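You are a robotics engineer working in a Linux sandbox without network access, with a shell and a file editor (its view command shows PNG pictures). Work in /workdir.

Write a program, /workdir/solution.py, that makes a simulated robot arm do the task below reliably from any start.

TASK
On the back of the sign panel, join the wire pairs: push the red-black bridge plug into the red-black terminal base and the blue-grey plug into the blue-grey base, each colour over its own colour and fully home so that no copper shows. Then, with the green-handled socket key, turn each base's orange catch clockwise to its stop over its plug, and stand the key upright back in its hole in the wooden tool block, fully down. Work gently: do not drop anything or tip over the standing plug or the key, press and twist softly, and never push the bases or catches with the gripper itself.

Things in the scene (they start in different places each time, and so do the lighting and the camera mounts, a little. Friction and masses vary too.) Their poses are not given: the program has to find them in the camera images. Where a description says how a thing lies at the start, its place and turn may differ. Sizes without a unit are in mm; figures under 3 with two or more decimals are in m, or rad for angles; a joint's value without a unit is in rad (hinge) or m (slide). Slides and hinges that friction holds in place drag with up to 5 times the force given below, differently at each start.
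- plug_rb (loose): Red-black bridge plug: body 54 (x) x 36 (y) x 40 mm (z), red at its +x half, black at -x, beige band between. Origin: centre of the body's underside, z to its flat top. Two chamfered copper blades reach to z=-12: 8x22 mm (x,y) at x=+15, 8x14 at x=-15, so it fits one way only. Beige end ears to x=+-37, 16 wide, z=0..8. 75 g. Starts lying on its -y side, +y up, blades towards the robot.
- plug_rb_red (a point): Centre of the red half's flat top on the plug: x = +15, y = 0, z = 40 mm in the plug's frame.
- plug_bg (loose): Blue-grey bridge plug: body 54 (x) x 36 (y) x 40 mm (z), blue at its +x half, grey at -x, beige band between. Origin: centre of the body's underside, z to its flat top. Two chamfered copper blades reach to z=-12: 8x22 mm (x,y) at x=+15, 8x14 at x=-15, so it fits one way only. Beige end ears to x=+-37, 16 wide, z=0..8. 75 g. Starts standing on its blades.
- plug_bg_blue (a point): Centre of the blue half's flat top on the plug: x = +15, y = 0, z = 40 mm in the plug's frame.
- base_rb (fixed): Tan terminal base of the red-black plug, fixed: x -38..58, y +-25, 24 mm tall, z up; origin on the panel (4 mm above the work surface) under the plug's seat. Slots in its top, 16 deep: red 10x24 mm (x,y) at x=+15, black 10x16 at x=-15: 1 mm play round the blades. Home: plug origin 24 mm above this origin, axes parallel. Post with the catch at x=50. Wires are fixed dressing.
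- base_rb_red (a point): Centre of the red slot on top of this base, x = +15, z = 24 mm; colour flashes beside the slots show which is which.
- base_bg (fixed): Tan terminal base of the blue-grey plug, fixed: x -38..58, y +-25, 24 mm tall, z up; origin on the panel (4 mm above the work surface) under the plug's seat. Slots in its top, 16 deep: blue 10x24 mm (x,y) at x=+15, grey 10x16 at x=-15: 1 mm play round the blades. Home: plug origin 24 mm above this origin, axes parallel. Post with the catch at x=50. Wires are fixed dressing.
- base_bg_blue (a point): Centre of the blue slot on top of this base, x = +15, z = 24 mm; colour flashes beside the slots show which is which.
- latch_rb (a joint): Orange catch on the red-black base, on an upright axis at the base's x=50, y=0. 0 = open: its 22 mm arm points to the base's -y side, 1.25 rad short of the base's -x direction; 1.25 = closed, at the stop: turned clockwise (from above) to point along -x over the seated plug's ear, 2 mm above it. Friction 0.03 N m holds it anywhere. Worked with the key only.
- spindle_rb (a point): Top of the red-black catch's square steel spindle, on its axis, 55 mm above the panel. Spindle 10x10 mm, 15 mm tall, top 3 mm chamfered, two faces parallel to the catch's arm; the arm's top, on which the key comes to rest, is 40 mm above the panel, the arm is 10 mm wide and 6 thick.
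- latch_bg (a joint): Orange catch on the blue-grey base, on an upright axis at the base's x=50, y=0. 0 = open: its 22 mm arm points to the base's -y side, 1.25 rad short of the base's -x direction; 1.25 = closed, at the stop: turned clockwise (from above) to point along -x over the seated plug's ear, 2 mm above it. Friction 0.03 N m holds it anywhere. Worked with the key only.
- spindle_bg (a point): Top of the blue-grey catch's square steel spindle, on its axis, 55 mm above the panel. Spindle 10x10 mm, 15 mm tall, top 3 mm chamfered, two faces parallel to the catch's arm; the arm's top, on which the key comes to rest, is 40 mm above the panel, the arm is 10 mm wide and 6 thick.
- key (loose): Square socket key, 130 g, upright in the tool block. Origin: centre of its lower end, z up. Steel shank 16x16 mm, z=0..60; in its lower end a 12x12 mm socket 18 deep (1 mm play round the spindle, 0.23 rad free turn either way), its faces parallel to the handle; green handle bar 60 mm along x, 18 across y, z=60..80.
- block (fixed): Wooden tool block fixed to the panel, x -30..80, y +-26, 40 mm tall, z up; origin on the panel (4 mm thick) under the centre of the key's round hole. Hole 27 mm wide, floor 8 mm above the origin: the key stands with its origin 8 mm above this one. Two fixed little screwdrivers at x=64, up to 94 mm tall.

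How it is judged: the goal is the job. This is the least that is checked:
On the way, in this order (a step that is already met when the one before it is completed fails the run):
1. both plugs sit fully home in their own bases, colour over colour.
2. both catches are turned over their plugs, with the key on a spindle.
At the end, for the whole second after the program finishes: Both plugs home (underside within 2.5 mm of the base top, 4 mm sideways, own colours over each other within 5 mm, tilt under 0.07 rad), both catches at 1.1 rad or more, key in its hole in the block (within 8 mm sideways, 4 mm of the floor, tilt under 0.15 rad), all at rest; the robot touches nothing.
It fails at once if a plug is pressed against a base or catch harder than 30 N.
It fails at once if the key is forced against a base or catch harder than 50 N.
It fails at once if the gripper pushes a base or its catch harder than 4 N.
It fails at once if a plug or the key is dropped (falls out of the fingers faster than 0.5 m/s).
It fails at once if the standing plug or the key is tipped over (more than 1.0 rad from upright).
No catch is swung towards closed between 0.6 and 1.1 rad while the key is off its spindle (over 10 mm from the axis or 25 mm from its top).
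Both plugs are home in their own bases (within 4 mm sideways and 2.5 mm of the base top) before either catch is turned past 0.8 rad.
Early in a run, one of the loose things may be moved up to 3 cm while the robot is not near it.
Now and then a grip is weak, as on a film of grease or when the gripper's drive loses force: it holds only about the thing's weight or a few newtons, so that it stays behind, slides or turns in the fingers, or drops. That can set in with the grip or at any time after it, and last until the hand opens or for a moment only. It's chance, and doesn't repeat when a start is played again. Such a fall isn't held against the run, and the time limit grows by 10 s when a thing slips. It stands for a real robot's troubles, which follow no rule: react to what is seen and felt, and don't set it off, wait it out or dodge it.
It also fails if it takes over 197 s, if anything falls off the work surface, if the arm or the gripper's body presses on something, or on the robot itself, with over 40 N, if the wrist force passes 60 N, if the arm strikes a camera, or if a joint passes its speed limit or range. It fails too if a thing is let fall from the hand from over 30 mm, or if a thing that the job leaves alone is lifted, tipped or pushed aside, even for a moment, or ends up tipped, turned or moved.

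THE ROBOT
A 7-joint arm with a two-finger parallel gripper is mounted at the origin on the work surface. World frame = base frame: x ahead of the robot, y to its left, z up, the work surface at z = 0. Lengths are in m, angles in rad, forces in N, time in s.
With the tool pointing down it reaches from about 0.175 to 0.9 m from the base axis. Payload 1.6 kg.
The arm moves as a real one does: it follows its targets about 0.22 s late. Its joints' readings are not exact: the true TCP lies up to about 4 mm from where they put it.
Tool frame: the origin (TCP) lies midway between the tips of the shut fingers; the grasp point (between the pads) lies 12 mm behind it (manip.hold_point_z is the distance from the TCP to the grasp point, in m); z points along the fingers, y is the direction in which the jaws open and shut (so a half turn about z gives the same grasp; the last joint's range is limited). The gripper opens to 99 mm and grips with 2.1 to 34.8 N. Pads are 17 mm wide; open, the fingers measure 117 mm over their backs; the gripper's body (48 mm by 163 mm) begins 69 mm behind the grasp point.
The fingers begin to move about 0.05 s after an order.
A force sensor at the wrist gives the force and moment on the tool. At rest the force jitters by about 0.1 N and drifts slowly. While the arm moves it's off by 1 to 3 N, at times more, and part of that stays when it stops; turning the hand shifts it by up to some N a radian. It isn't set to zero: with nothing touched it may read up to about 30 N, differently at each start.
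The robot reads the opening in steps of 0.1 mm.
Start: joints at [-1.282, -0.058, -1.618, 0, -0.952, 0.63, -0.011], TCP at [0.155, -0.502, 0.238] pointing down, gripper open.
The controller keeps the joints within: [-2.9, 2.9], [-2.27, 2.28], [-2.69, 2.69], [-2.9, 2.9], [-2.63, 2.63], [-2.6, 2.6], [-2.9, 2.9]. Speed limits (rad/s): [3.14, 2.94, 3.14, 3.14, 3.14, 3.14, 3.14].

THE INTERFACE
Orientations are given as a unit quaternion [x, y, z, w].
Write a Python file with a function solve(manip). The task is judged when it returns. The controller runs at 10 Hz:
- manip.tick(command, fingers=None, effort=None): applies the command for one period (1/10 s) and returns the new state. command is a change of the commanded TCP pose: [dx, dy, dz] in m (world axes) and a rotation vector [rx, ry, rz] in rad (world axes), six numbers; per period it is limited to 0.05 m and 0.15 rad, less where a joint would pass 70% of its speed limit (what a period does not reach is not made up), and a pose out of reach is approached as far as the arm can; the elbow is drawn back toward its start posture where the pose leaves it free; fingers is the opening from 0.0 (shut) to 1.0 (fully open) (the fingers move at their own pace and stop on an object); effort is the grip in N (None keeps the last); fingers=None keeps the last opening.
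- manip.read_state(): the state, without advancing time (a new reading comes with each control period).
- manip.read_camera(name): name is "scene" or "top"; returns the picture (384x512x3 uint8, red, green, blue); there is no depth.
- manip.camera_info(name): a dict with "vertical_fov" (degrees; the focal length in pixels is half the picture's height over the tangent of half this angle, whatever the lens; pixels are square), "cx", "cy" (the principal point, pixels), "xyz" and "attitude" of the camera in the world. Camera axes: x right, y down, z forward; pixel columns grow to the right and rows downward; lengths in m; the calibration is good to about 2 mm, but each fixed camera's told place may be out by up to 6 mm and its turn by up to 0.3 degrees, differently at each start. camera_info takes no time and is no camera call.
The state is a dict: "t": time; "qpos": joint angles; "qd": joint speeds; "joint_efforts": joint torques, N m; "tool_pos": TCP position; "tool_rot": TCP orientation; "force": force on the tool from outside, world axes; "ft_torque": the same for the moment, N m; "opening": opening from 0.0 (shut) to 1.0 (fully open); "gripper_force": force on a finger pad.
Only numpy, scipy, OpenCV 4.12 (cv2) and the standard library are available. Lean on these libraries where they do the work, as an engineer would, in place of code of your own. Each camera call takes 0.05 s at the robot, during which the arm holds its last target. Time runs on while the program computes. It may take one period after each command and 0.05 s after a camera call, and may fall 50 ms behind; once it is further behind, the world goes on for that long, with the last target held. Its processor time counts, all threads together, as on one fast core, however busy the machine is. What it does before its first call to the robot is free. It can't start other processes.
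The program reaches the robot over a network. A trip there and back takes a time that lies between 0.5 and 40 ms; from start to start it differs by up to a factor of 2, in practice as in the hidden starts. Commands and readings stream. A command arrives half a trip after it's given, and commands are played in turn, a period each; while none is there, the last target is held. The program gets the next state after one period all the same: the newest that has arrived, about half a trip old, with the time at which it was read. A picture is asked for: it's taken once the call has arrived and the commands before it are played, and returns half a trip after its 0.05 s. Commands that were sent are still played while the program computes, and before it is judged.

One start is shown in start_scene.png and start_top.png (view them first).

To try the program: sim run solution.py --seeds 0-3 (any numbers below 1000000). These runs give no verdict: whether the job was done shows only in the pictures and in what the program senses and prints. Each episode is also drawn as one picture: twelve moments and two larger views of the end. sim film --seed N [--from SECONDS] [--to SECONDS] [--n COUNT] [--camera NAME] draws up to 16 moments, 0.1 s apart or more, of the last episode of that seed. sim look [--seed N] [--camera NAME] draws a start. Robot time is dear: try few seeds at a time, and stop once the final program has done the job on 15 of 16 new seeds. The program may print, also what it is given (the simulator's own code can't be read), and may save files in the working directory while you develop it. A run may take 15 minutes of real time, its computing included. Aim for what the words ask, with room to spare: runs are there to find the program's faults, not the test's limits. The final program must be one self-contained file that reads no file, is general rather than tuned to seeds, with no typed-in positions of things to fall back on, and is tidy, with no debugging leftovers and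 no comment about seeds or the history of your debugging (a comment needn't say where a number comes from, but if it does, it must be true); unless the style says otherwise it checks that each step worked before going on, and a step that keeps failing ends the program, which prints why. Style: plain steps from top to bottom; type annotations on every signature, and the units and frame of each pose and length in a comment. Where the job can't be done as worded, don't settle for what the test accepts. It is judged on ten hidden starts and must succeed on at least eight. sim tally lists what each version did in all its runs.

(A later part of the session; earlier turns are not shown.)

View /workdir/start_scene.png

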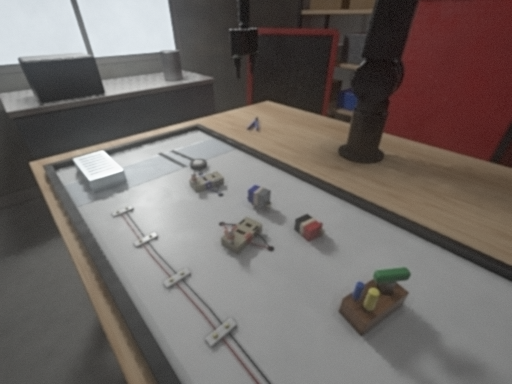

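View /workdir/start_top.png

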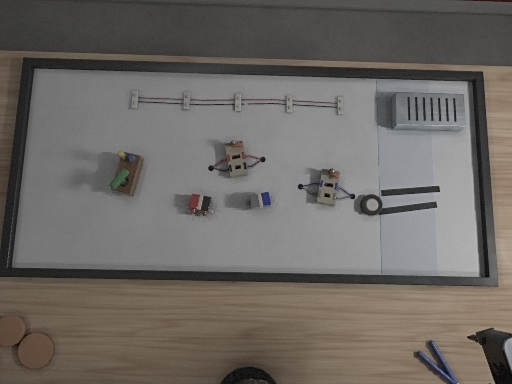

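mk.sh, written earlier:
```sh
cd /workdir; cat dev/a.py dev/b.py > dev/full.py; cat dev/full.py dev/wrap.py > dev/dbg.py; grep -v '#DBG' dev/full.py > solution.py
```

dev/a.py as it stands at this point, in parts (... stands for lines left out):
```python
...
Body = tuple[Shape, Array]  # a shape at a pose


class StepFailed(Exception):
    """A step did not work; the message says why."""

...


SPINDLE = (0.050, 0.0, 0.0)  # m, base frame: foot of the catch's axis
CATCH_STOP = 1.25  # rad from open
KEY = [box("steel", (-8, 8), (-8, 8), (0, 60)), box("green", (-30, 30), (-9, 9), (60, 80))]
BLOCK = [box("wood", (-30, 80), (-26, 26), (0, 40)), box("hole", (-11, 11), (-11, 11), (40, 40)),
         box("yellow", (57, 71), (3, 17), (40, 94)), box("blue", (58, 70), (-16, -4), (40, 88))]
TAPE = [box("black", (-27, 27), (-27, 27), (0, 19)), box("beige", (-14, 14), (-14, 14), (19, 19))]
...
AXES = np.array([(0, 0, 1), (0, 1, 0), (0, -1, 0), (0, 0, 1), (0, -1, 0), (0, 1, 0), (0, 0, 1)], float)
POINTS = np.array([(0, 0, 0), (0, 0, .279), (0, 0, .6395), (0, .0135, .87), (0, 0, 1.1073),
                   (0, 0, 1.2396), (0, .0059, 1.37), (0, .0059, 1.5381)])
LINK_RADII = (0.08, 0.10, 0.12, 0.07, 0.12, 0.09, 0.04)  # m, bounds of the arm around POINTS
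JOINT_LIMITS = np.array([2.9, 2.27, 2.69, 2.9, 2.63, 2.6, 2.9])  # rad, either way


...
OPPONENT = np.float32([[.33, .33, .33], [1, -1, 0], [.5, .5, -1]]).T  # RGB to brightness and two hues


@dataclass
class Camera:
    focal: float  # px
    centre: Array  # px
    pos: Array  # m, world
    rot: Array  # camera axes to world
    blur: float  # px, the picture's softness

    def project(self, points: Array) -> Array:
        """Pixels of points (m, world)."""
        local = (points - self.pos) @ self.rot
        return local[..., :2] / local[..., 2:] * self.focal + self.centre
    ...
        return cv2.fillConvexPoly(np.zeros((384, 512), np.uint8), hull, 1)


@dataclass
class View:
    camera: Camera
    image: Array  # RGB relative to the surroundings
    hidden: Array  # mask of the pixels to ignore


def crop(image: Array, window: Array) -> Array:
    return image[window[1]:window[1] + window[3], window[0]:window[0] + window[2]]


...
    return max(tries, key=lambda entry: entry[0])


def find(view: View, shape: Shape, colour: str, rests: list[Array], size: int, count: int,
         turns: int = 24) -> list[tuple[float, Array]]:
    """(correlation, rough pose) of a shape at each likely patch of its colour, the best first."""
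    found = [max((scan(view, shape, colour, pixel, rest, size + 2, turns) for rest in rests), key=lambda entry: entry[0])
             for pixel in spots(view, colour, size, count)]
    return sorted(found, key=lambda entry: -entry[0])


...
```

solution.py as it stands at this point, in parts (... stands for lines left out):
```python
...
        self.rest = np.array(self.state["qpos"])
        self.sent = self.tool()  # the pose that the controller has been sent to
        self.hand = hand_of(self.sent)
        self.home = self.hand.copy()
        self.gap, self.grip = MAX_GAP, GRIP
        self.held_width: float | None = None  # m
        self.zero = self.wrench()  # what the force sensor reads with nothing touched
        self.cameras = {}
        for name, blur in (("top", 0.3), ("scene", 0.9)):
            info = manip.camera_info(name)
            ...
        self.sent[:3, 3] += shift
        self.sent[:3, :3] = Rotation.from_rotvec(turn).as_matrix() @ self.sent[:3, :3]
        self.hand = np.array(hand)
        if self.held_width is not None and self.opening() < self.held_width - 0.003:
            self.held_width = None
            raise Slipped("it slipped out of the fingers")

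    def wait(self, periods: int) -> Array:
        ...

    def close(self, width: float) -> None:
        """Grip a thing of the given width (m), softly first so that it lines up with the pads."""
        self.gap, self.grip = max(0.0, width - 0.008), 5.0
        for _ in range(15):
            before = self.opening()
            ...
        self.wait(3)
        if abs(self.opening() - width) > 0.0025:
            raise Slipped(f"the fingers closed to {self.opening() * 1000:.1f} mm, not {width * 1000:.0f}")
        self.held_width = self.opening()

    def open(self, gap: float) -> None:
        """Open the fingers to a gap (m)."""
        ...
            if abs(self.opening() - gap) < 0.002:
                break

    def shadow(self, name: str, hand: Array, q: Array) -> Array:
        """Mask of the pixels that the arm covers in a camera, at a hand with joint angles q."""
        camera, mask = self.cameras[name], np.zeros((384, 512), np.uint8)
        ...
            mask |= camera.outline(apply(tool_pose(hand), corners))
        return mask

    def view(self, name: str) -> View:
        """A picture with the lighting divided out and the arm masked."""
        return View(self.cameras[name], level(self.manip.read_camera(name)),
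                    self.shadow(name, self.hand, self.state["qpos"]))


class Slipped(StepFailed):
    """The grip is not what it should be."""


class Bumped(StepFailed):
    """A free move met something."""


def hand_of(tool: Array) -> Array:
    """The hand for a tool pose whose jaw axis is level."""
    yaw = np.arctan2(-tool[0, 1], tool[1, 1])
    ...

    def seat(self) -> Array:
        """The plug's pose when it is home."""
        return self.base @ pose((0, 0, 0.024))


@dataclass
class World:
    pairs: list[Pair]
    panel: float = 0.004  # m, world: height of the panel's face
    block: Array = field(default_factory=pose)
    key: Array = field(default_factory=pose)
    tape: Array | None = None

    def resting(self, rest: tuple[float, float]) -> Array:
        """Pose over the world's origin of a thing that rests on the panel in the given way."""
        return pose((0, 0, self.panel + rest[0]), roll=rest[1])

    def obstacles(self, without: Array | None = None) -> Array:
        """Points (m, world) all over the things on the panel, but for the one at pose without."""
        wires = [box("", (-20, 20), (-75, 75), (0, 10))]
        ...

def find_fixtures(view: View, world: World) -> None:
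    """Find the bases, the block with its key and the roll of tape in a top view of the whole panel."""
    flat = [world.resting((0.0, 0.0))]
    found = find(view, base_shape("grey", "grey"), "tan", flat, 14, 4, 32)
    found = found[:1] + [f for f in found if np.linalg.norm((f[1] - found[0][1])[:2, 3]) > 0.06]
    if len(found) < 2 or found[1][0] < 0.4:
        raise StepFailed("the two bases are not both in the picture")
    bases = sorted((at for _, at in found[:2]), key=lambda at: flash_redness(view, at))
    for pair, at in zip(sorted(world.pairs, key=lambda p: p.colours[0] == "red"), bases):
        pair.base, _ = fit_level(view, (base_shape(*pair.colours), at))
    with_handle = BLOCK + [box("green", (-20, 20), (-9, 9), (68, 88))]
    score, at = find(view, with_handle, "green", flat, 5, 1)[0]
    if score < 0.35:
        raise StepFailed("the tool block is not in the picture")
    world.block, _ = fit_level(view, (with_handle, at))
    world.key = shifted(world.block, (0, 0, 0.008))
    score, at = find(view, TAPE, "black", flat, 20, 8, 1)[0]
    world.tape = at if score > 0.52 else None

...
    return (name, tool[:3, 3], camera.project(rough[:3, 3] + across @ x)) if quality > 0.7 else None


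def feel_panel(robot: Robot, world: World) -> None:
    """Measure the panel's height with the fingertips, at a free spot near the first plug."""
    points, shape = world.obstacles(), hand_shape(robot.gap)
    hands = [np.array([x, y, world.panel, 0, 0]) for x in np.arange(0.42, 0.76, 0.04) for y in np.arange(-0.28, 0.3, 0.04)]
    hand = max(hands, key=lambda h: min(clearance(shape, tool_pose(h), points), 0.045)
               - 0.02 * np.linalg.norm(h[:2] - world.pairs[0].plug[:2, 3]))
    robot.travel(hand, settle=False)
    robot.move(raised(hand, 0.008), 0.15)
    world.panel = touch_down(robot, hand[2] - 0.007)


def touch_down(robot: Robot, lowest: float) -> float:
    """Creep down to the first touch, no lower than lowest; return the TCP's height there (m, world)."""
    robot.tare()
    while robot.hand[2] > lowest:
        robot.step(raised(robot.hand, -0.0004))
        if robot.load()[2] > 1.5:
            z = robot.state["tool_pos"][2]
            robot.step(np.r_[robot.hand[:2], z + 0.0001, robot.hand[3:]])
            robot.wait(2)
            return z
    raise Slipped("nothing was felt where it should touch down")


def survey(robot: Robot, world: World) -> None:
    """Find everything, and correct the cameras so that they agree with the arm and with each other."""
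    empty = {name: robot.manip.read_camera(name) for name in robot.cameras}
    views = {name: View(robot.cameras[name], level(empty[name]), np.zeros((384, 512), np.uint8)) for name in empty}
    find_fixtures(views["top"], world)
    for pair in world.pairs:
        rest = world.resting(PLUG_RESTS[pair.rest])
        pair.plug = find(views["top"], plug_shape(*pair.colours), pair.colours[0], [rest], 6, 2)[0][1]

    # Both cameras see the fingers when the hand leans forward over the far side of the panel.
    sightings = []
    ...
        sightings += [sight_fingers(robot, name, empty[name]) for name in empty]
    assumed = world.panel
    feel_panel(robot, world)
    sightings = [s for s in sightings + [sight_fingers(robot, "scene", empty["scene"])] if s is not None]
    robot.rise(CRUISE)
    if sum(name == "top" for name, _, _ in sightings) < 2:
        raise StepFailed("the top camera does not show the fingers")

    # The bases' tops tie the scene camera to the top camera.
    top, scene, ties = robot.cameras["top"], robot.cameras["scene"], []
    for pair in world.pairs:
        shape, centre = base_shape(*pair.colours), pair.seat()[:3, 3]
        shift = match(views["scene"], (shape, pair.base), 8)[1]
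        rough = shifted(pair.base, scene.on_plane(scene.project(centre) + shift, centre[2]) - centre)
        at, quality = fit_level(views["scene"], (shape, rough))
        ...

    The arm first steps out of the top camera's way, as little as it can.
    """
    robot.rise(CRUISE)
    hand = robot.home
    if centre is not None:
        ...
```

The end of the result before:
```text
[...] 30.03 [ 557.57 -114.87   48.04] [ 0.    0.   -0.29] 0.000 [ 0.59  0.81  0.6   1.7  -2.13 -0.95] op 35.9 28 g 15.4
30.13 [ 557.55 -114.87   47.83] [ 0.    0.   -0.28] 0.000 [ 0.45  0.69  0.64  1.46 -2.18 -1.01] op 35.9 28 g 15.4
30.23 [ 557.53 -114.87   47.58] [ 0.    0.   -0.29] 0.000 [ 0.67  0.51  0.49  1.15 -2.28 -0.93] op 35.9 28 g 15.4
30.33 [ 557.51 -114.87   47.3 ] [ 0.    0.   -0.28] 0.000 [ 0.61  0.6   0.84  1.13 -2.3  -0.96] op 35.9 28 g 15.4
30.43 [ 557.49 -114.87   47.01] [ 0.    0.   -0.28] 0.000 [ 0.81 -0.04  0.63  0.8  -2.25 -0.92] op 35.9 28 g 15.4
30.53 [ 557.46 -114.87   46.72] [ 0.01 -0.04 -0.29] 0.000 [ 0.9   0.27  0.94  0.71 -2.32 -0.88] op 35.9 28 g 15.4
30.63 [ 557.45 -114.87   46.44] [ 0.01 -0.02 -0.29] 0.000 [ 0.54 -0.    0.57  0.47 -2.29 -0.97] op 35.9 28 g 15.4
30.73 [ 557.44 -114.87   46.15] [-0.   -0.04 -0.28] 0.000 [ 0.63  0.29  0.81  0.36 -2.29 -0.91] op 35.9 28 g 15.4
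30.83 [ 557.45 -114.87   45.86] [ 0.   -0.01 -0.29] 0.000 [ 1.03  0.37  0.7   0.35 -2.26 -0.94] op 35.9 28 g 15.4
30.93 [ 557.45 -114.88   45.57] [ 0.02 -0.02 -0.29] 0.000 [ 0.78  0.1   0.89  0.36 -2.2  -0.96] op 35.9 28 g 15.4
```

```bash
cd /workdir; python3 - <<'E'
s=open('dev/b.py').read()
def rep(a,b,n=1):
    global s
    assert s.count(a)>=1,a
    s=s.replace(a,b)
def cut(a,b,new):
    global s
    i=s.index(a);j=s.index(b,i) if b else len(s);s=s[:i]+new+s[j:]
cut("    def shadow(","def hand_of",'''    def view(self, name: str) -> View:
        """A picture with the lighting divided out and the hand masked."""
        camera, hidden = self.cameras[name], np.zeros((384, 512), np.uint8)
        for _, corners in hand_shape(self.opening()):
            hidden |= camera.outline(apply(self.tool(), corners))
        return View(camera, level(self.manip.read_camera(name)), hidden)


''')
rep("        self.home = self.hand.copy()\n","")
rep("Slipped(","StepFailed(");rep("Bumped(","StepFailed(")
rep("width - 0.008), 5.0","width - 0.016), 5.0")
rep('''self.opening() < self.held_width - 0.003:
            self.held_width = None
            raise StepFailed("it slipped out of the fingers")''','''abs(self.opening() - self.held_width) > 0.0025:
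            self.held_width = None
            raise StepFailed("it slipped in the fingers")''')
cut("@dataclass\nclass Pair","    def seat",'''@dataclass
class Pair:
    """A plug and its base."""
    name: str
    colours: tuple[str, str]  # of the +x half and the -x half
    base: Array = field(default_factory=pose)
    plug: Array = field(default_factory=pose)  # where it was last seen or left
    catch: float = 0.0  # rad from open, as far as is known

''')
rep('''        return self.base @ pose((0, 0, 0.024))
''','''        return self.base @ pose((0, 0, 0.024))

    def is_home(self) -> bool:
        offset = np.linalg.inv(self.seat()) @ self.plug
        return bool(np.linalg.norm(offset[:3, 3]) < 0.003 and np.abs(offset[:3, :3] - np.eye(3)).max() < 0.15)

    def key_seat(self) -> Array:
        """The key's pose when it is down on the spindle, midway in its play."""
        return self.base @ pose(np.add(SPINDLE, (0, 0, 0.040)), CATCH_STOP - self.catch)
''')
rep('''    def obstacles(''','''    def key_home(self) -> Array:
        """The key's pose in the block, but for its turn."""
        return self.block @ pose((0, 0, 0.008))

    def obstacles(''')
rep("    world.key = shifted(world.block, (0, 0, 0.008))\n","    world.key = world.key_home()\n")
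rep('''    for pair in world.pairs:
        rest = world.resting(PLUG_RESTS[pair.rest])
        pair.plug = find(views["top"], plug_shape(*pair.colours), pair.colours[0], [rest], 6, 2)[0][1]
''','''    for pair in world.pairs:
        rest = world.resting(PLUG_RESTS[pair.colours[0] == "red"])  # the red-black plug starts on its side
        pair.plug = find(views["top"], plug_shape(*pair.colours), pair.colours[0], [rest], 6, 2)[0][1]
''')
cut("def feel_panel","def survey",'''def feel_panel(robot: Robot, world: World) -> None:
    """Measure the panel's height with the fingertips, at a free spot near the robot."""
    points, shape = world.obstacles(), hand_shape(robot.gap)
    hands = [np.array([x, y, world.panel, 0, 0])
             for x, y in product(np.arange(0.42, 0.76, 0.04), np.arange(-0.28, 0.3, 0.04))]
    hand = max(hands, key=lambda h: min(clearance(shape, tool_pose(h), points), 0.05)
               - 0.02 * np.linalg.norm(h[:2] - (0.5, 0.1)))
    robot.travel(hand, settle=False)
    robot.move(raised(hand, 0.007), 0.15)
    robot.tare()
    while robot.load()[2] < 1.5:
        if robot.hand[2] < hand[2] - 0.008:
            raise StepFailed("the panel is not felt where it should be")
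        robot.step(raised(robot.hand, -0.0004))
    world.panel = robot.state["tool_pos"][2]
    robot.step(raised(robot.hand, 0.002))
    robot.wait(3)


''')
rep('''    sightings = [s for s in sightings + [sight_fingers(robot, "scene", empty["scene"])] if s is not None]
''','''    sightings.append(sight_fingers(robot, "scene", empty["scene"]))
    sightings = [sighting for sighting in sightings if sighting is not None]
''')
rep("    robot.rise(CRUISE)\n    if sum","    if sum")
cut("def look(",None,'''def look(robot: Robot) -> tuple[View, View]:
    """Draw the empty hand back from over the panel; return the top and scene views."""
    robot.rise(CRUISE)
    y = np.clip(0.6 * robot.hand[1], -0.2, 0.2)
    robot.move(np.array([0.24, y, CRUISE, np.clip(robot.hand[3], -1.2, 1.2), 0]), settle=False)
    robot.wait(3)
    return robot.view("top"), robot.view("scene")


def likeliest(top: View, scene: View, shape: Shape, poses: list[Array], expected: Array | None) -> Array:
    """The pose that suits both views best; one that rests like the expected pose gets a head start."""
    def merit(at: Array) -> float:
        alike = expected is not None and np.abs((at - expected)[2] / (1, 1, 1, 0.02)).max() < 0.3
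        print('  rest', at[2].round(3), at[:2, 3].round(4), round(yaw_of(at), 3), round(match(top, (shape, at), 0)[0], 2), round(match(scene, (shape, at), 1)[0], 2), alike)  #DBG
        return 2 * match(top, (shape, at), 0)[0] + match(scene, (shape, at), 1)[0] + 0.3 * alike

    return max(poses, key=merit)


def locate_plug(top: View, scene: View, world: World, pair: Pair, lost: bool) -> None:
    """Update a plug's pose, whichever way up it rests, on the panel or on or in a base."""
    shape, colour = plug_shape(*pair.colours), pair.colours[0]
    rests = [world.resting(rest) for rest in PLUG_RESTS]
    score, pixel, rough = find(top, shape, colour, rests[:1], 6, 3)[0]
    if score < 0.5:
        raise StepFailed(f"the {pair.name} plug is not to be seen")
    under = None
    for other in world.pairs:
        x, y, _ = apply(np.linalg.inv(other.base), rough[:3, 3])
        if -0.05 < x < 0.07 and abs(y) < 0.04:
            under = base_shape(*other.colours, other.catch), other.base
            rests += [shifted(rest, (0, 0, 0.024)) for rest in rests] + [world.resting((0.024, 0.0))]
    poses = [fit_level(top, (shape, scan(top, shape, colour, pixel, rest, 6, 24)[1]), under)[0] for rest in rests]
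    pair.plug = likeliest(top, scene, shape, poses, None if lost else pair.plug)
    print(pair.name, pair.plug[2].round(3), pair.plug[:2, 3].round(4), 'from seat', (np.linalg.inv(pair.seat()) @ pair.plug)[:3, 3].round(4), round(yaw_of(pair.plug) - yaw_of(pair.base), 3))  #DBG


def locate_key(top: View, scene: View, world: World) -> None:
    """Update the key's pose: in the block, on a spindle, or standing or lying on the panel."""
    green, handle = green_only(top), [("black", KEY[1][1])]
    pixel = spots(top, "green", 5, 1)[0]

    def handle_at(rest: Array) -> Array:
        score, at = scan(green, handle, "black", pixel, rest, 10, 36)
        if score < 0.5:
            raise StepFailed("the key is not to be seen")
        return fit_level(green, (handle, at))[0]

    for seat in [world.key_home()] + [pair.key_seat() for pair in world.pairs]:
        at = handle_at(pose((0, 0, seat[2, 3])))
        print('key', (at - seat)[:3, 3].round(4), round(yaw_of(at), 3))  #DBG
        if np.linalg.norm((at - seat)[:2, 3]) < 0.012:
            world.key = at
            return
    standing, lying = (handle_at(world.resting(rest)) for rest in KEY_RESTS)
    other_way = lying @ pose((0, 0, 0.140), pitch=np.pi)
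    world.key = likeliest(top, scene, KEY, [standing, lying, other_way], None)


def has_moved(before: View, now: View, body: Body) -> bool:
    """Whether the colours of a body have shifted between two views of a camera, as far as it shows."""
    corners = apply(body[1], np.vstack([part for _, part in body[0]]))
    window = now.camera.window(corners, 3)
    shown = crop(1 - (before.hidden | now.hidden), window).ravel() > 0
    old, new = ((crop(view.image, window) @ OPPONENT)[..., 1:].reshape(-1, 2)[shown] for view in (before, now))
    likeness = (old * new).sum() / (np.linalg.norm(old) * np.linalg.norm(new) + 1e-9)
    print('still', round(shown.mean(), 2), round(likeness, 3))  #DBG
    return bool(shown.mean() > 0.6 and likeness < 0.9)


# ---------------------------------------------------------------- handling

PLUG_HOLD = 0.018  # m, the TCP's height in the plug's frame when it is held from above
KEY_HOLD = 0.056  # m, the same for the key


def over(at: Array, height: float, yaw: float) -> Array:
    """The upright hand at a height (m) above a pose's origin, turned to yaw (rad, world)."""
    return np.r_[at[:3, 3] + (0, 0, height), yaw, 0]


def grasp(robot: Robot, hand: Array, width: float, body: Body, seen: View | None) -> None:
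    """Grip a body, width (m) wide between the pads, unless it has moved since the scene view seen."""
    robot.gap = width + 0.016
    robot.travel(hand, max(CRUISE, hand[2] + 0.04), settle=False)
    robot.wait(2)
    if seen is not None and has_moved(seen, robot.view("scene"), body):
        raise StepFailed("it has moved since it was seen")
    robot.move(raised(hand, 0.035), 0.2, settle=False)
    robot.move(hand, 0.05)
    robot.tare()
    robot.close(width)


def let_go(robot: Robot) -> None:
    """Open the fingers a little and lift them straight off."""
    robot.open(min(robot.opening() + 0.016, MAX_GAP))
    robot.move(raised(robot.hand, 0.04), 0.08, settle=False)


def yield_to(force: Array) -> Array:
    """Sideways shift (m, world x and y) for one period that gives way to a force (N, world)."""
    aside = force[:2] * max(0.0, 1 - 0.4 / max(np.linalg.norm(force[:2]), 1e-6))
    return np.clip(aside * 0.00008, -0.0004, 0.0004)


def press_down(robot: Robot, levels: Vector) -> tuple[float, bool]:
    """Lower the hand, slowly at the TCP heights (m, world) where it may touch, following any chamfer.

    Returns the TCP's height and whether it met a firm stop, rather than none or one that gave way.
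    In contact the target stays a short lead below the hand, which bounds the stiff arm's force.
    """
    pressed, lead = [], 0.0  # heights since the contact began, and the lead (m)
    while robot.hand[2] > min(levels) - 0.008:
        force, z = robot.load()[:3], robot.state["tool_pos"][2]
        if force[2] > (0.6 if pressed else 1.0):
            lead = np.clip(lead + 0.00002 * (6.0 - force[2]), 0.0001, 0.001) if pressed else 0.0003
            pressed.append(z)
            if len(pressed) > 6 and pressed[-6] - z < 0.00012 and force[2] > 3.0:
                return z, True
            if pressed[0] - z > 0.0045 or len(pressed) > 60:
                break
            target = z - lead
        else:
            pressed = []
            slow = any(-0.0045 < robot.hand[2] - height < 0.002 for height in levels)
            target = robot.hand[2] - (0.0004 if slow else 0.001)
        robot.step(np.r_[robot.hand[:2] + yield_to(force), target, robot.hand[3:]])
    return robot.state["tool_pos"][2], False


def relax(robot: Robot) -> None:
    """Take the load off the wrist, so that nothing jumps when the fingers open."""
    z = robot.state["tool_pos"][2] + 0.0001
    for _ in range(4):
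        robot.step(np.r_[robot.hand[:2] + yield_to(robot.load()), z, robot.hand[3:]])


def is_caught(robot: Robot) -> bool:
    """Feel along the jaw axis whether the load is walled in on both sides; if so, centre it."""
    start, axis = raised(robot.hand, 0.0004), np.r_[robot.tool()[:2, 1], 0, 0, 0]
    walls = []
    for side in (1, -1):
        for reach in np.arange(0, 0.009, 0.0005):
            robot.step(start + side * reach * axis)
            if -side * robot.load()[:2] @ axis[:2] > 1.5:
                walls.append(side * reach)
                break
        robot.step(start)
        robot.wait(2)
    print('caught', walls)  #DBG
    if len(walls) == 2:
        robot.step(raised(start, -0.0004) + np.mean(walls) * axis)
        robot.wait(2)
    return len(walls) == 2


def insert(robot: Robot, goal: Array, depth: float) -> bool:
    """Lower the load into a fit depth (m) deep, feeling round for it if need be.

    Returns whether it stopped firmly at the hand goal; if not, it is in but has shifted in the fingers.
    """
    robot.move(raised(goal, depth + 0.02), 0.1)
    robot.tare()
    angles = goal[3] + np.arange(7) * np.pi / 3
    for angle in angles:
        z, firm = press_down(robot, (goal[2] + depth, goal[2]))
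        print('insert', firm, ((robot.state['tool_pos'] - goal[:3]) * 1000).round(2), robot.load().round(2), robot.state['t'])  #DBG
        relax(robot)
        if firm and abs(z - goal[2]) < 0.0015:
            return True
        if is_caught(robot):
            return False
        if not firm:
            raise StepFailed("it gave way in the fingers")
        robot.move(raised(robot.hand, 0.004), 0.03, settle=False)
        robot.move(np.r_[goal[:2] + 0.003 * np.array([np.cos(angle), np.sin(angle)]), robot.hand[2:]], 0.03)
    raise StepFailed("it does not go in")


def set_down(robot: Robot, hand: Array) -> None:
    """Lower the load until it stands on the panel, at about the given hand, and let go."""
    robot.move(raised(hand, 0.018), 0.1)
    robot.tare()
    z, firm = press_down(robot, (hand[2],))
    print('set down', firm, round(z - hand[2], 4), robot.load().round(2), robot.state['t'])  #DBG
    relax(robot)
    let_go(robot)


def roll_up(robot: Robot, world: World, body: Body, centre: Vector, width: float,
            rests: Sequence[tuple[float, float]], seen: View | None) -> Array:
    """Give a lying thing a quarter turn towards upright with a leaning hand; return its new pose.

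    It is held at centre (m, thing frame) across its x axis, where it is width (m) wide.
    """
    shape, at = body
    points, hand_bounds = world.obstacles(at), hand_shape(width + 0.016)
    upside_down = at[2, 2] < -0.5
    up, new_up = np.array([0, 0, 1.0]), at[:3, 1] if upside_down else at[:3, 2]
    tcp = apply(at, centre) - 0.002 * new_up - 0.003 * up
    tcp[2] = max(tcp[2], world.panel + 0.010)

    # Ways to pick it up, each with the places and turns in which it might be set down.
    plans = []
    for lean, side in product(np.radians((45, 35, 55, 27, 63)), (1, -1)):
        pick = pose(tcp)
        pick[:3, 1], pick[:3, 2] = side * at[:3, 0], -np.cos(lean) * up - np.sin(lean) * new_up
        pick[:3, 0] = np.cross(pick[:3, 1], pick[:3, 2])
        first = hand_of(pick)
        if not (reachable(robot, first) and reachable(robot, raised(first, CRUISE - first[2]))):
            continue
        room = min(clearance(hand_bounds, pick, points), 0.015)
        for turn, dx, dy in product(np.arange(-6, 7) * np.pi / 6, (0, 0.05, -0.04), (0, 0.05, -0.05)):
            placed = shifted(world.resting(rests[1] if upside_down else rests[0]), (0, 0, 0), yaw_of(at) + turn)
            placed[:2, 3] = tcp[:2] + (dx, dy) - apply(placed, centre)[:2]
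            second = hand_of(placed @ np.linalg.inv(at) @ pick)
            second[3] = first[3] + turn
            effort = 0.003 * abs(turn) + 0.002 * abs(first[3]) + 0.02 * abs(lean - np.pi / 4) + 0.04 * np.hypot(dx, dy)
            if placed[0, 3] > min(0.40, tcp[0] + 0.02):
                plans.append((room - effort, first, second, placed))
    best = None
    for bound, first, second, placed in sorted(plans, key=lambda plan: -plan[0]):
        if best is not None and bound < best[0]:
            break
        room = min(clearance(hand_bounds, tool_pose(second), points), clearance(shape, placed, points),
                   clearance(hand_shape(0.052), placed @ pose(centre, pitch=np.pi), points), 0.015)
        if best is None or bound + room - 0.015 > best[0]:
            if reachable(robot, second) and reachable(robot, (first + second) / 2):
                best = (bound + room - 0.015, first, second, placed)
    if best is None:
        raise StepFailed("the arm cannot reach it with a leaning hand")
    _, first, second, placed = best
    print('roll', round(best[0], 4), first.round(3), second.round(3), robot.state['t'])  #DBG

    grasp(robot, first, width, body, seen)
    robot.travel(second, crossing_height(world, first, second, centre[2] + 0.02, at), settle=False)
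    set_down(robot, second)
    return placed


def press_home(robot: Robot, pair: Pair) -> bool:
    """Press on a plug's top with the shut fingertips; return whether it is as low as when home."""
    top = over(pair.seat(), 0.040, robot.hand[3])
    robot.rise(top[2] + 0.03, settle=True)
    robot.open(0.0)
    robot.move(raised(top, 0.016), 0.1)
    robot.tare()
    z, _ = press_down(robot, (top[2] + 0.012, top[2]))
    print('press home', round(z - top[2], 4))  #DBG
    relax(robot)
    robot.rise(top[2] + 0.03)
    return abs(z - top[2]) < 0.0015


def plug_in(robot: Robot, world: World, pair: Pair, seen: View | None) -> bool:
    """Carry an upright plug to its base and push it in; return whether it was felt to be home."""
    plans = []
    for half, lap in product((0, np.pi), (0, 2 * np.pi, -2 * np.pi)):
        first = over(pair.plug, PLUG_HOLD, nearest_turn(yaw_of(pair.plug) + half, 0, 2 * np.pi))
        second = over(pair.seat(), PLUG_HOLD, nearest_turn(yaw_of(pair.base) + half, lap, 2 * np.pi))
        if reachable(robot, first) and reachable(robot, second):
            plans.append((abs(first[3] - robot.hand[3]) + abs(second[3] - first[3]), first, second))
    print('plans', [(p[1][3], p[2][3]) for p in plans])  #DBG
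    _, first, second = min(plans, key=lambda plan: plan[0])
    grasp(robot, first, 0.036, (plug_shape(*pair.colours), pair.plug), seen)
    robot.travel(second, crossing_height(world, first, second, PLUG_HOLD + 0.012, pair.plug), settle=False)
    firm = insert(robot, second, 0.012)
    let_go(robot)
    pair.plug = pair.seat()
    return firm


def seat_plug(robot: Robot, world: World, pair: Pair, views: tuple[View, View]) -> tuple[View, View]:
    """Get a plug home, however it lies in the given views; return views taken afterwards."""
    failures, felt_home, lost = 0, False, False
    for _ in range(9):
        for each in world.pairs:
            if each is pair or not each.is_home():
                locate_plug(*views, world, each, lost and each is pair)
        if pair.is_home() and felt_home:
            return views
        seen = views[1] if failures < 2 else None
        try:
            lost = False
            if pair.is_home():
                robot.travel(over(pair.seat(), 0.07, robot.hand[3]), settle=False)
                felt_home = press_home(robot, pair)
                if not felt_home:
                    pair.plug = shifted(pair.seat(), (0, 0, 0.012))
            elif pair.plug[2, 2] > 0.5:
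                felt_home = plug_in(robot, world, pair, seen) or press_home(robot, pair)
                lost = not felt_home
            else:
                body = plug_shape(*pair.colours), pair.plug
                pair.plug = roll_up(robot, world, body, (0, 0, 0.02), 0.054, PLUG_RESTS, seen)
        except StepFailed as failure:
            print(f"The {pair.name} plug: {failure}. Looking again.")
            failures, felt_home, lost = failures + 1, False, True
            put_back(robot, world, pair.plug)
        views = look(robot)
    raise StepFailed(f"the {pair.name} plug could not be brought home")


def put_back(robot: Robot, world: World, at: Array) -> None:
    """After a failure, empty the hand: a thing still held goes back to where it was picked up, at pose at."""
    if robot.held_width is not None:
        try:
            robot.travel(robot.picked_at, crossing_height(world, robot.hand, robot.picked_at, 0.06, at))
            set_down(robot, robot.picked_at)
            return
        except StepFailed as failure:
            print(f"Putting it back: {failure}.")
    let_go(robot)


def turn_catch(robot: Robot, pair: Pair) -> None:
    """Turn the key on a spindle clockwise until the catch is felt at its stop, then ease it back."""
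    square = nearest_turn(yaw_of(pair.key_seat()), robot.hand[3], np.pi / 2)
    stop = square - (CATCH_STOP - pair.catch) - KEY_PLAY  # the hand's yaw there
    drags = [0.0]
    while True:
        to_go = nearest_turn(hand_of(robot.tool())[3], robot.hand[3], 2 * np.pi) - stop
        pair.catch = float(np.clip(CATCH_STOP - to_go, pair.catch, CATCH_STOP))
        load = robot.load()
        print('turn', round(robot.hand[3] - stop, 3), round(to_go, 3), load.round(3), round(robot.opening() * 1000, 1))  #DBG
        if to_go > 0.12:
            drags.append(load[5])
        if load[5] > (0.28 if to_go > 0.12 else np.median(drags[-8:]) + 0.06) or to_go < -0.2:
            break
        rate = 0.05 if robot.hand[3] - stop > 0.15 else 0.012
        robot.step(robot.hand + np.r_[yield_to(load), np.clip(load[2] * 0.00002, -0.0001, 0.0002), -rate, 0])
    for back in (0.5, 1.0, 1.0, 1.0, 1.0):
        robot.step(np.r_[robot.hand[:3], stop + to_go + back * KEY_PLAY, 0])
    if abs(to_go) > 0.12:
        raise StepFailed(f"the catch stopped {to_go:.2f} rad short of where its stop should be")
    pair.catch = CATCH_STOP


def take_key(robot: Robot, world: World) -> None:
    """Grip the upright key by its handle."""
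    yaw = nearest_turn(yaw_of(world.key), np.arctan2(world.key[1, 3], world.key[0, 3]) + 0.5, np.pi)
    grasp(robot, over(world.key, KEY_HOLD, yaw), 0.018, (KEY, world.key), None)


def close_catch(robot: Robot, world: World, pair: Pair) -> None:
    """With the key in hand, put it on a base's spindle and close the catch."""
    seat = pair.key_seat()
    if np.linalg.norm(robot.hand[:3] - seat[:3, 3] - (0, 0, KEY_HOLD)) > 0.008:
        wanted = np.clip(robot.hand[3], 0.2, 1.4)
        goal = over(seat, KEY_HOLD, nearest_turn(yaw_of(seat), wanted, np.pi / 2))
        robot.travel(goal, crossing_height(world, robot.hand, goal, KEY_HOLD, world.key), settle=False)
        firm = insert(robot, goal, 0.015)
        world.key = pose(seat[:3, 3], goal[3])
        if not firm:
            let_go(robot)
            raise StepFailed("it shifted in the fingers")
    turn_catch(robot, pair)
    robot.move(raised(robot.hand, 0.02), 0.03, settle=False)


def return_key(robot: Robot, world: World) -> None:
    """Stand the held key in its hole and let go."""
    goal = over(world.key_home(), KEY_HOLD, nearest_turn(yaw_of(world.block), robot.hand[3], np.pi))
    robot.travel(goal, crossing_height(world, robot.hand, goal, KEY_HOLD, world.key), settle=False)
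    insert(robot, goal, 0.032)
    let_go(robot)
    world.key = pose(world.key_home()[:3, 3], goal[3])


def close_catches(robot: Robot, world: World, views: tuple[View, View]) -> None:
    """Close both catches and leave the key in the block."""
    for _ in range(8):
        locate_key(*views, world)
        to_do = [pair for pair in world.pairs if pair.catch < CATCH_STOP]
        in_block = np.linalg.norm((world.key - world.key_home())[:3, 3]) < 0.007
        if in_block and not to_do:
            return
        try:
            if world.key[2, 2] < 0.5:
                world.key = roll_up(robot, world, (KEY, world.key), (0, 0, 0.07), 0.060, KEY_RESTS, None)
            else:
                take_key(robot, world)
                for pair in sorted(to_do, key=lambda p: np.linalg.norm((p.key_seat() - world.key)[:2, 3])):
                    close_catch(robot, world, pair)
                return_key(robot, world)
        except StepFailed as failure:
            print(f"The key: {failure}. Looking again.")
            if robot.held_width is None:
                let_go(robot)
            else:
                return_key(robot, world)
        views = look(robot)
    raise StepFailed("the catches could not be closed and the key put back")


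def solve(manip: Any) -> None:
    cv2.setNumThreads(1)
    robot = Robot(manip)
    world = World([Pair("blue-grey", ("blue", "grey")), Pair("red-black", ("red", "black"))])
    try:
        survey(robot, world)
        views = look(robot)
        for pair in world.pairs:
            views = seat_plug(robot, world, pair, views)
        close_catches(robot, world, views)
    except StepFailed as failure:
        print(f"Giving up: {failure}.")
    else:
        print("Done: both plugs are home, both catches are closed and the key is in its block.")
''')
rep("        self.held_width = self.opening()\n","        self.held_width, self.picked_at = self.opening(), self.hand\n")
rep("        self.held_width: float | None = None  # m\n","        self.held_width: float | None = None  # m\n        self.picked_at = self.hand  # the hand at the latest grip\n")
rep("[rest], 6, 2)[0][1]","[rest], 6, 2)[0][2]")
rep("(f[1] - found[0][1])","(f[2] - found[0][2])");rep("for _, at in found[:2]","for _, _, at in found[:2]");rep("score, at = find(","score, _, at = find(")
open('dev/b.py','w').write(s)
s=open('dev/a.py').read()
rep("LINK_RADII = (0.08, 0.10, 0.12, 0.07, 0.12, 0.09, 0.04)  # m, bounds of the arm around POINTS\n","")
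rep("CATCH_STOP = 1.25  # rad from open\n","CATCH_STOP = 1.25  # rad from open\nKEY_PLAY = 0.23  # rad of free turn either way on a spindle\n")
cut("         turns: int = 24)","    return sorted(found",'''         turns: int = 24) -> list[tuple[float, Array, Array]]:
    """(correlation, pixel, rough pose) of a shape at each likely patch of its colour, the best first."""
    found = []
    for pixel in spots(view, colour, size, count):
        score, at = scan(view, shape, colour, pixel, rest, size + 2, turns)
        found.append((score, pixel, at))
''')
rep("rests: list[Array], size","rest: Array, size")
open('dev/a.py','w').write(s)
s=open('dev/b.py').read()
rep("[rest], 6","rest, 6");rep("rests[:1], 6","rests[0], 6");rep("flat = [world.resting((0.0, 0.0))]","flat = world.resting((0.0, 0.0))")
open('dev/b.py','w').write(s)
E
sh dev/mk.sh; time sim run dev/dbg.py --seeds 0
```

```text
seed 0: ran (171.92 s, 7.84 s of it while the program computed)
  peaks (forces smoothed over 0.04 s; joint_speed as a share of its limit): {'wrist_N': 10.9, 'joint_speed': 0.5}
  printed:
    TAG 122085
    finger top 0.96 [0.0002 0.0005 0.    ]
    finger scene 0.47 [-0.0057  0.0029  0.0023]
    finger top 0.97 [ 0.0013 -0.0008  0.0002]
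    finger scene 0.76 [-0.0044  0.0004  0.0037]
    finger top 0.96 [ 0.0031 -0.0017  0.0006]
    finger scene 0.55 [-0.002  -0.0032  0.0052]
    finger scene 0.77 [-0.0032 -0.0011  0.0041]
    tie 0.5514733974911806 [-0.01073664 -0.00596295] 0.013011904018549209
    tie 0.5270186282326648 [-0.01042046 -0.00549943] 0.0373044496060469
    calib 0.006828199539844799 [ 1.1 -0.1  0.1 -0.1 -0.2  1.  -0.4  1.4  0.1  0.9 -0.7 -0.8  0.8 -1.2
     -0.7  0.   0.9 -0.2  0.1  1.3  2.   1.1 -0.3 -0.3  0.   0.1]
      rest [0.    0.    1.    0.019] [ 0.4408 -0.1329] 1.383 0.81 0.71 True
      rest [0.    1.    0.    0.025] [ 0.4213 -0.1306] 1.378 0.74 0.28 False
      rest [ 0.    -1.     0.     0.025] [ 0.4608 -0.138 ] 1.381 0.7 0.34 False
      rest [ 0.     0.    -1.     0.047] [ 0.4417 -0.1341] 1.391 0.55 0.07 False
    blue-grey [0.    0.    1.    0.019] [ 0.4408 -0.1329] from seat [-0.118   0.0014 -0.012 ] 1.216
      rest [0.    0.    1.    0.019] [0.5887 0.2565] 1.888 0.82 0.66 False
      rest [0.    1.    0.    0.025] [0.5715 0.253 ] 1.903 0.82 0.91 True
      rest [ 0.    -1.     0.     0.025] [0.6095 0.266 ] 1.902 0.75 0.9 False
      rest [ 0.     0.    -1.     0.047] [0.5912 0.2591] 1.889 0.75 0.81 False
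    red-black [0.    1.    0.    0.025] [0.5715 0.253 ] from seat [-0.0754  0.2339 -0.006 ] 2.237
    plans [(np.float64(1.3828567665117113), np.float64(0.16667533925401137))]
    still 1.0 0.994
    insert True [ 0.16 -0.14  0.03] [-0.97  0.34  5.16  0.13  0.26  0.01] 30.425
      rest [0.    0.    1.    0.019] [ 0.5596 -0.1155] 0.164 0.76 0.55 False
      rest [0.    1.    0.    0.025] [ 0.5588 -0.0975] 0.198 0.75 0.19 False
      rest [ 0.    -1.     0.     0.025] [ 0.5663 -0.1368] 0.179 0.69 0.14 False
      rest [ 0.     0.    -1.     0.047] [ 0.562  -0.1165] 0.163 0.47 -0.11 False
      rest [0.    0.    1.    0.043] [ 0.555  -0.1135] 0.171 0.76 0.53 False
      rest [0.    1.    0.    0.049] [ 0.5538 -0.0952] 0.218 0.73 0.57 False
      rest [ 0.    -1.     0.     0.049] [ 0.5621 -0.1345] 0.201 0.68 0.68 False
      rest [ 0.     0.    -1.     0.071] [ 0.5574 -0.1144] 0.179 0.47 0.4 False
      rest [0.    0.    1.    0.031] [ 0.5573 -0.1145] 0.166 0.76 0.78 True
    blue-grey [0.    0.    1.    0.031] [ 0.5573 -0.1145] from seat [-0.      0.0002  0.    ] -0.001
      rest [0.    0.    1.    0.019] [0.5886 0.2565] 1.889 0.82 0.66 False
      rest [0.    1.    0.    0.025] [0.5714 0.2528] 1.904 0.82 0.92 True
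      rest [ 0.    -1.     0.     0.025] [0.6095 0.266 ] 1.902 0.75 0.9 False
      rest [ 0.     0.    -1.     0.047] [0.5912 0.2591] 1.89 0.75 0.82 False
    red-black [0.    1.    0.    0.025] [0.5714 0.2528] from seat [-0.0754  0.2337 -0.006 ] 2.238
      rest [0.    0.    1.    0.019] [0.5886 0.2565] 1.889 0.82 0.66 False
      rest [0.    1.    0.    0.025] [0.5714 0.2528] 1.904 0.82 0.92 True
      rest [ 0.    -1.     0.     0.025] [0.6095 0.266 ] 1.902 0.75 0.9 False
      rest [ 0.     0.    -1.     0.047] [0.5912 0.2591] 1.89 0.75 0.82 False
    red-black [0.    1.    0.    0.025] [0.5714 0.2528] from seat [-0.0754  0.2337 -0.006 ] 2.238
    roll 0.0123 [ 0.588  0.259  0.022  0.333 -0.785] [0.591 0.21  0.037 0.333 0.785] 33.725
    still 0.99 0.913
    set down True 0.0008 [ 0.57  0.96  3.29  0.25 -0.53  0.11] 48.3833
      rest [0.    0.    1.    0.019] [0.5882 0.2077] 1.915 0.85 0.9 True
      rest [0.    1.    0.    0.025] [0.5711 0.2033] 1.916 0.79 0.7 False
      rest [ 0.    -1.     0.     0.025] [0.6091 0.2169] 1.915 0.76 0.74 False
      rest [ 0.     0.    -1.     0.047] [0.5907 0.2099] 1.915 0.78 0.61 False
    red-black [0.    0.    1.    0.019] [0.5882 0.2077] from seat [-0.0448  0.1966 -0.012 ] 2.249
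    plans [(np.float64(1.9151714767409582), np.float64(-0.3335626050937015))]
    still 1.0 0.998
    insert True [-1.48  0.43  0.06] [-0.99 -0.02  6.26 -0.11  0.29  0.  ] 67.7333
      rest [0.    0.    1.    0.019] [0.569  0.0079] -0.331 0.68 0.75 False
      rest [0.    1.    0.    0.025] [0.5781 0.0259] -0.331 0.71 0.5 False
      rest [ 0.    -1.     0.     0.025] [ 0.5644 -0.0109] -0.382 0.69 0.51 False
      rest [ 0.     0.    -1.     0.047] [0.5725 0.0112] -0.356 0.63 0.41 False
      rest [0.    0.    1.    0.043] [0.5645 0.0082] -0.353 0.69 0.66 False
      rest [0.    1.    0.    0.049] [0.5733 0.0251] -0.328 0.71 0.84 False
      rest [ 0.    -1.     0.     0.049] [ 0.5587 -0.0109] -0.421 0.71 0.88 False
      rest [ 0.     0.    -1.     0.071] [0.5675 0.0103] -0.358 0.62 0.78 False
      rest [0.    0.    1.    0.031] [0.5666 0.0077] -0.332 0.67 0.88 True
    red-black [0.    0.    1.    0.031] [0.5666 0.0077] from seat [0.0003 0.0005 0.    ] 0.001
    key [-0.0002 -0.0026  0.    ] 2.879
    insert True [ 0.72  0.51 -0.06] [-1.23  0.44  7.2   0.09  0.3  -0.  ] 86.7583
    turn 1.48 1.48 [-8.090e-01 -8.000e-03  6.119e+00  7.000e-03  2.010e-01 -1.000e-03] 17.8
    turn 1.43 1.479 [-5.660e-01  3.690e-01  6.067e+00 -4.000e-03  1.530e-01  1.000e-03] 17.8
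    turn 1.38 1.465 [-0.41   0.181  5.058 -0.044  0.035  0.006] 17.8
    turn 1.33 1.433 [-9.530e-01 -2.160e-01  3.792e+00 -7.200e-02 -7.000e-02  2.000e-03] 17.8
    turn 1.28 1.391 [ 0.312 -0.468  3.605 -0.069 -0.134  0.   ] 17.8
    turn 1.23 1.345 [ 5.150e-01 -5.120e-01  3.441e+00 -5.300e-02 -1.680e-01 -1.000e-03] 17.8
    turn 1.18 1.297 [ 0.518 -0.108  2.561 -0.051 -0.19  -0.008] 17.8
    turn 1.13 1.247 [ 0.803 -1.251  1.871 -0.044 -0.207 -0.015] 17.8
    turn 1.08 1.198 [-0.249 -0.24   2.492 -0.033 -0.206 -0.019] 17.8
    turn 1.03 1.148 [ 1.007 -0.553  2.405 -0.064 -0.27  -0.018] 17.8
    turn 0.98 1.098 [ 1.541 -0.782  1.999 -0.202 -0.307 -0.01 ] 17.8
    turn 0.93 1.049 [ 2.02  -1.752  2.563 -0.152 -0.263  0.059] 17.8
    turn 0.88 0.999 [ 1.204 -0.991  1.475 -0.246 -0.3    0.075] 17.8
    turn 0.83 0.949 [ 1.432 -0.426  2.573 -0.286 -0.34   0.069] 17.8
    turn 0.78 0.899 [ 0.27  -0.086  1.768 -0.321 -0.345  0.064] 17.8
    turn 0.73 0.849 [ 1.462 -2.153  1.521 -0.368 -0.353  0.061] 17.8
    turn 0.68 0.799 [ 0.218 -2.012  1.391 -0.405 -0.345  0.052] 17.8
    turn 0.63 0.749 [ 0.538 -2.23   1.375 -0.452 -0.316  0.045] 17.8
    turn 0.58 0.699 [ 0.488 -1.663  1.574 -0.505 -0.302  0.04 ] 17.8
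    turn 0.53 0.65 [ 0.271 -2.337  1.419 -0.538 -0.303  0.029] 17.8
    turn 0.48 0.6 [ 0.1   -2.087  1.651 -0.548 -0.287  0.026] 17.8
    turn 0.43 0.55 [-0.055 -2.457  0.817 -0.53  -0.293  0.017] 17.8
    turn 0.38 0.5 [ 0.737 -1.694  1.203 -0.504 -0.296  0.007] 17.8
    turn 0.33 0.45 [ 3.020e-01 -9.780e-01  1.442e+00 -4.840e-01 -3.050e-01 -1.000e-03] 17.8
    turn 0.28 0.4 [ 0.242 -1.268  0.945 -0.465 -0.304 -0.01 ] 17.8
    turn 0.23 0.35 [ 0.837 -0.669  0.553 -0.486 -0.297 -0.012] 17.8
    turn 0.18 0.3 [ 0.521 -1.031 -0.097 -0.51  -0.292 -0.02 ] 17.8
    turn 0.13 0.25 [ 0.844 -2.075  1.093 -0.556 -0.289 -0.029] 17.8
    turn 0.118 0.2 [-0.036 -0.988  0.57  -0.564 -0.273 -0.041] 17.8
    turn 0.106 0.161 [ 0.061 -1.219  0.731 -0.56  -0.262 -0.041] 17.8
    turn 0.094 0.135 [ 0.216 -0.809 -0.534 -0.424 -0.334 -0.051] 17.8
    turn 0.082 0.116 [ 1.215 -0.893 -3.274 -0.371 -0.396 -0.053] 17.8
    turn 0.07 0.101 [ 0.472 -0.656 -4.538 -0.372 -0.439 -0.06 ] 17.8
    turn 0.058 0.087 [ 0.904 -0.79  -5.709 -0.402 -0.458 -0.054] 17.8
    turn 0.046 0.075 [ 0.548 -0.697 -7.22  -0.383 -0.462 -0.061] 17.8
    turn 0.034 0.062 [ 0.48  -0.894 -7.815 -0.397 -0.443 -0.067] 17.8
    turn 0.022 0.05 [ 0.674 -0.811 -8.671 -0.388 -0.411 -0.061] 17.8
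    turn 0.01 0.038 [ 0.391 -0.664 -9.31  -0.4   -0.369 -0.068] 17.8
    turn -0.002 0.026 [ 0.214 -0.904 -9.628 -0.395 -0.321 -0.069] 17.8
    turn -0.014 0.014 [ 0.388 -1.132 -9.152 -0.398 -0.258 -0.074] 17.8
    turn -0.026 0.002 [-0.412 -0.318 -9.246 -0.389 -0.211 -0.068] 17.8
    turn -0.038 -0.01 [-0.385 -0.815 -9.346 -0.384 -0.167 -0.072] 17.8
    turn -0.05 -0.022 [-0.25  -0.363 -8.829 -0.392 -0.121 -0.075] 17.8
    turn -0.062 -0.034 [-0.06  -0.97  -8.483 -0.381 -0.106 -0.074] 17.8
    turn -0.074 -0.046 [-0.896 -0.918 -8.261 -0.387 -0.016 -0.079] 17.8
    turn -0.086 -0.058 [-1.609 -0.547 -7.191 -0.395  0.098 -0.077] 17.8
    turn -0.098 -0.07 [-1.974 -1.082 -6.795 -0.393  0.211 -0.076] 17.8
    turn -0.11 -0.082 [-1.752 -1.029 -6.477 -0.366  0.322 -0.077] 17.8
    turn -0.122 -0.094 [-2.95  -0.262 -6.427 -0.348  0.417 -0.074] 17.8
    turn -0.134 -0.106 [-3.583 -0.543 -3.221 -0.335  0.541 -0.044] 17.8
    turn -0.146 -0.118 [-3.551 -0.201 -1.041 -0.315  0.618 -0.021] 17.8
    turn -0.158 -0.13 [-3.461 -0.251 -0.024 -0.295  0.639 -0.   ] 17.8
    turn -0.17 -0.142 [-3.991 -0.103  0.901 -0.288  0.614 -0.008] 17.8
    turn -0.182 -0.154 [-3.1   -0.359  0.56  -0.274  0.569  0.031] 17.8
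    turn -0.194 -0.166 [-2.51   0.219  1.416 -0.285  0.495  0.028] 17.8
    turn -0.206 -0.178 [-2.422 -0.125  2.446 -0.239  0.404  0.076] 17.8
    The key: the catch stopped -0.18 rad short of where its stop should be. Looking again.
    insert True [ 0.24 -0.03  0.03] [-0.97 -0.73  6.39 -0.13  0.27 -0.01] 103.9583
    key [-0.0002 -0.0024  0.    ] 2.665
    insert True [ 0.18 -0.16 14.75] [-0.78  0.05  5.33  0.04  0.23 -0.  ] 120.675
    caught [np.float64(0.002)]
    insert True [ 0.59  2.82 14.86] [-0.57  0.28  5.82  0.06  0.23 -0.  ] 126.175
    caught [np.float64(0.002)]
    insert True [-2.23  1.77 14.85] [-0.64  0.61  5.17  0.07  0.24 -0.  ] 131.675
    caught []
    insert False [-2.66 -2.57  9.03] [ 1.06 -1.47  1.47 -0.46 -0.29 -0.02] 140.275
    caught [np.float64(0.0015), np.float64(-0.0035)]
    The key: it shifted in the fingers. Looking again.
    key [ 0.1626 -0.4523  0.    ] 1.41
    key [-0.0011 -0.001   0.    ] 1.41
    turn 1.474 1.474 [ 0.243 -0.109  1.8   -0.011 -0.043  0.002] 17.8
    turn 1.424 1.474 [ 0.313 -0.174  2.11  -0.018 -0.07   0.003] 17.8
    turn 1.374 1.459 [ 0.115  0.229  2.278 -0.014 -0.09   0.014] 17.8
    turn 1.324 1.427 [ 0.52  -0.06   2.051 -0.006 -0.086  0.014] 17.8
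    turn 1.274 1.386 [ 0.532 -0.487  2.474  0.    -0.077  0.01 ] 17.8
    turn 1.224 1.339 [ 0.443 -0.928  1.273  0.006 -0.084  0.007] 17.8
    turn 1.174 1.291 [ 0.354  0.13   0.964  0.026 -0.085  0.006] 17.8
    turn 1.124 1.241 [ 0.855 -0.189  1.37   0.037 -0.081  0.003] 17.8
    turn 1.074 1.192 [ 0.602 -0.374  1.565  0.052 -0.079 -0.004] 17.8
    turn 1.024 1.142 [-0.111  0.816  1.824  0.15  -0.156 -0.004] 17.8
    turn 0.974 1.092 [-0.041  0.835  0.839  0.185 -0.246  0.008] 17.8
    turn 0.924 1.042 [ 0.641  0.546  1.494  0.163 -0.234  0.074] 17.8
    turn 0.874 0.992 [-0.27   0.365  1.122  0.145 -0.224  0.077] 17.8
    turn 0.824 0.942 [ 0.883  0.545  0.718  0.128 -0.239  0.075] 17.8
    turn 0.774 0.892 [ 0.988  0.464  0.114  0.114 -0.247  0.064] 17.8
    turn 0.724 0.842 [ 0.262 -0.509  0.301  0.1   -0.25   0.06 ] 17.8
    turn 0.674 0.792 [ 0.043  0.631  0.441  0.086 -0.252  0.057] 17.8
    turn 0.624 0.742 [ 0.79   0.466  0.384  0.073 -0.251  0.051] 17.8
    turn 0.574 0.692 [ 0.088  0.321 -0.059  0.067 -0.252  0.054] 17.8
    turn 0.524 0.642 [ 0.775  0.602  0.255  0.058 -0.264  0.042] 17.8
    turn 0.474 0.592 [ 0.17   0.931 -0.054  0.044 -0.272  0.035] 17.8
    turn 0.424 0.542 [ 0.267 -0.585 -0.118  0.029 -0.273  0.032] 17.8
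    turn 0.374 0.492 [-0.763  0.122 -0.002 -0.006 -0.277  0.025] 17.8
    turn 0.324 0.442 [ 0.251  0.512  0.207 -0.025 -0.279  0.019] 17.8
    turn 0.274 0.392 [ 0.045  0.282  0.085 -0.017 -0.281  0.013] 17.8
    turn 0.224 0.342 [ 0.17   0.666 -0.01  -0.031 -0.29   0.005] 17.8
    turn 0.174 0.292 [-0.457  0.384  0.276 -0.039 -0.293  0.002] 17.8
    turn 0.124 0.242 [-0.217  0.224  0.207 -0.054 -0.305 -0.005] 17.8
    turn 0.112 0.193 [-0.318  0.651  0.452 -0.07  -0.311 -0.01 ] 17.8
    turn 0.1 0.154 [ 0.048  1.185  0.082 -0.076 -0.314 -0.021] 17.8
    turn 0.088 0.127 [ 0.198 -0.699 -0.14  -0.114 -0.341 -0.022] 17.8
    turn 0.076 0.109 [ 0.768 -0.373 -1.019 -0.136 -0.364 -0.027] 17.8
    turn 0.064 0.094 [ 0.352 -0.107 -1.719 -0.155 -0.382 -0.031] 17.8
    turn 0.052 0.081 [ 0.149 -0.661 -2.065 -0.164 -0.403 -0.032] 17.8
    turn 0.04 0.068 [ 0.623 -0.015 -2.481 -0.159 -0.395 -0.038] 17.8
    turn 0.028 0.056 [ 0.487 -0.945 -3.174 -0.17  -0.388 -0.032] 17.8
    turn 0.016 0.044 [ 0.347  0.097 -3.422 -0.162 -0.383 -0.04 ] 17.8
    turn 0.004 0.032 [ 0.416  0.062 -4.106 -0.164 -0.361 -0.037] 17.8
    turn -0.008 0.02 [ 0.365 -0.379 -3.366 -0.152 -0.336 -0.039] 17.8
    turn -0.02 0.008 [-0.224  0.138 -3.579 -0.14  -0.318 -0.04 ] 17.8
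    turn -0.032 -0.004 [-1.590e-01 -2.000e-03 -3.301e+00 -1.430e-01 -3.050e-01 -4.200e-02] 17.8
    turn -0.044 -0.016 [ 0.046 -0.105 -3.15  -0.138 -0.291 -0.046] 17.8
    turn -0.056 -0.028 [-0.295 -0.48  -2.657 -0.128 -0.271 -0.048] 17.8
    turn -0.068 -0.04 [ 0.104  0.114 -2.27  -0.12  -0.232 -0.053] 17.8
    turn -0.08 -0.052 [-0.298 -0.014 -1.737 -0.122 -0.197 -0.047] 17.8
    turn -0.092 -0.064 [-0.443  0.205 -0.826 -0.12  -0.162 -0.055] 17.8
    turn -0.104 -0.076 [-0.472  0.311 -0.527 -0.098 -0.141 -0.037] 17.8
    turn -0.116 -0.088 [-0.497 -0.105 -0.294 -0.095 -0.109 -0.012] 17.8
    turn -0.128 -0.1 [-0.796 -0.16   0.693 -0.097 -0.084  0.011] 17.8
    turn -0.14 -0.112 [-1.201  0.101  1.114 -0.093 -0.038  0.04 ] 17.8
    turn -0.152 -0.124 [-0.826  0.32   1.409 -0.054 -0.013  0.059] 17.8
    The key: the catch stopped -0.12 rad short of where its stop should be. Looking again.
    insert True [ 0.09 -0.03 -0.01] [-0.78 -1.03  6.86 -0.24  0.21  0.  ] 167.2167
    key [ 0.0013 -0.0035  0.    ] 2.667
    Done: both plugs are home, both catches are closed and the key is in its block.
seed 0 drawn, picture: /workdir/pics/film_32_0.png
1 run

real	2m2.544s
user	0m0.036s
sys	0m0.000s
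```

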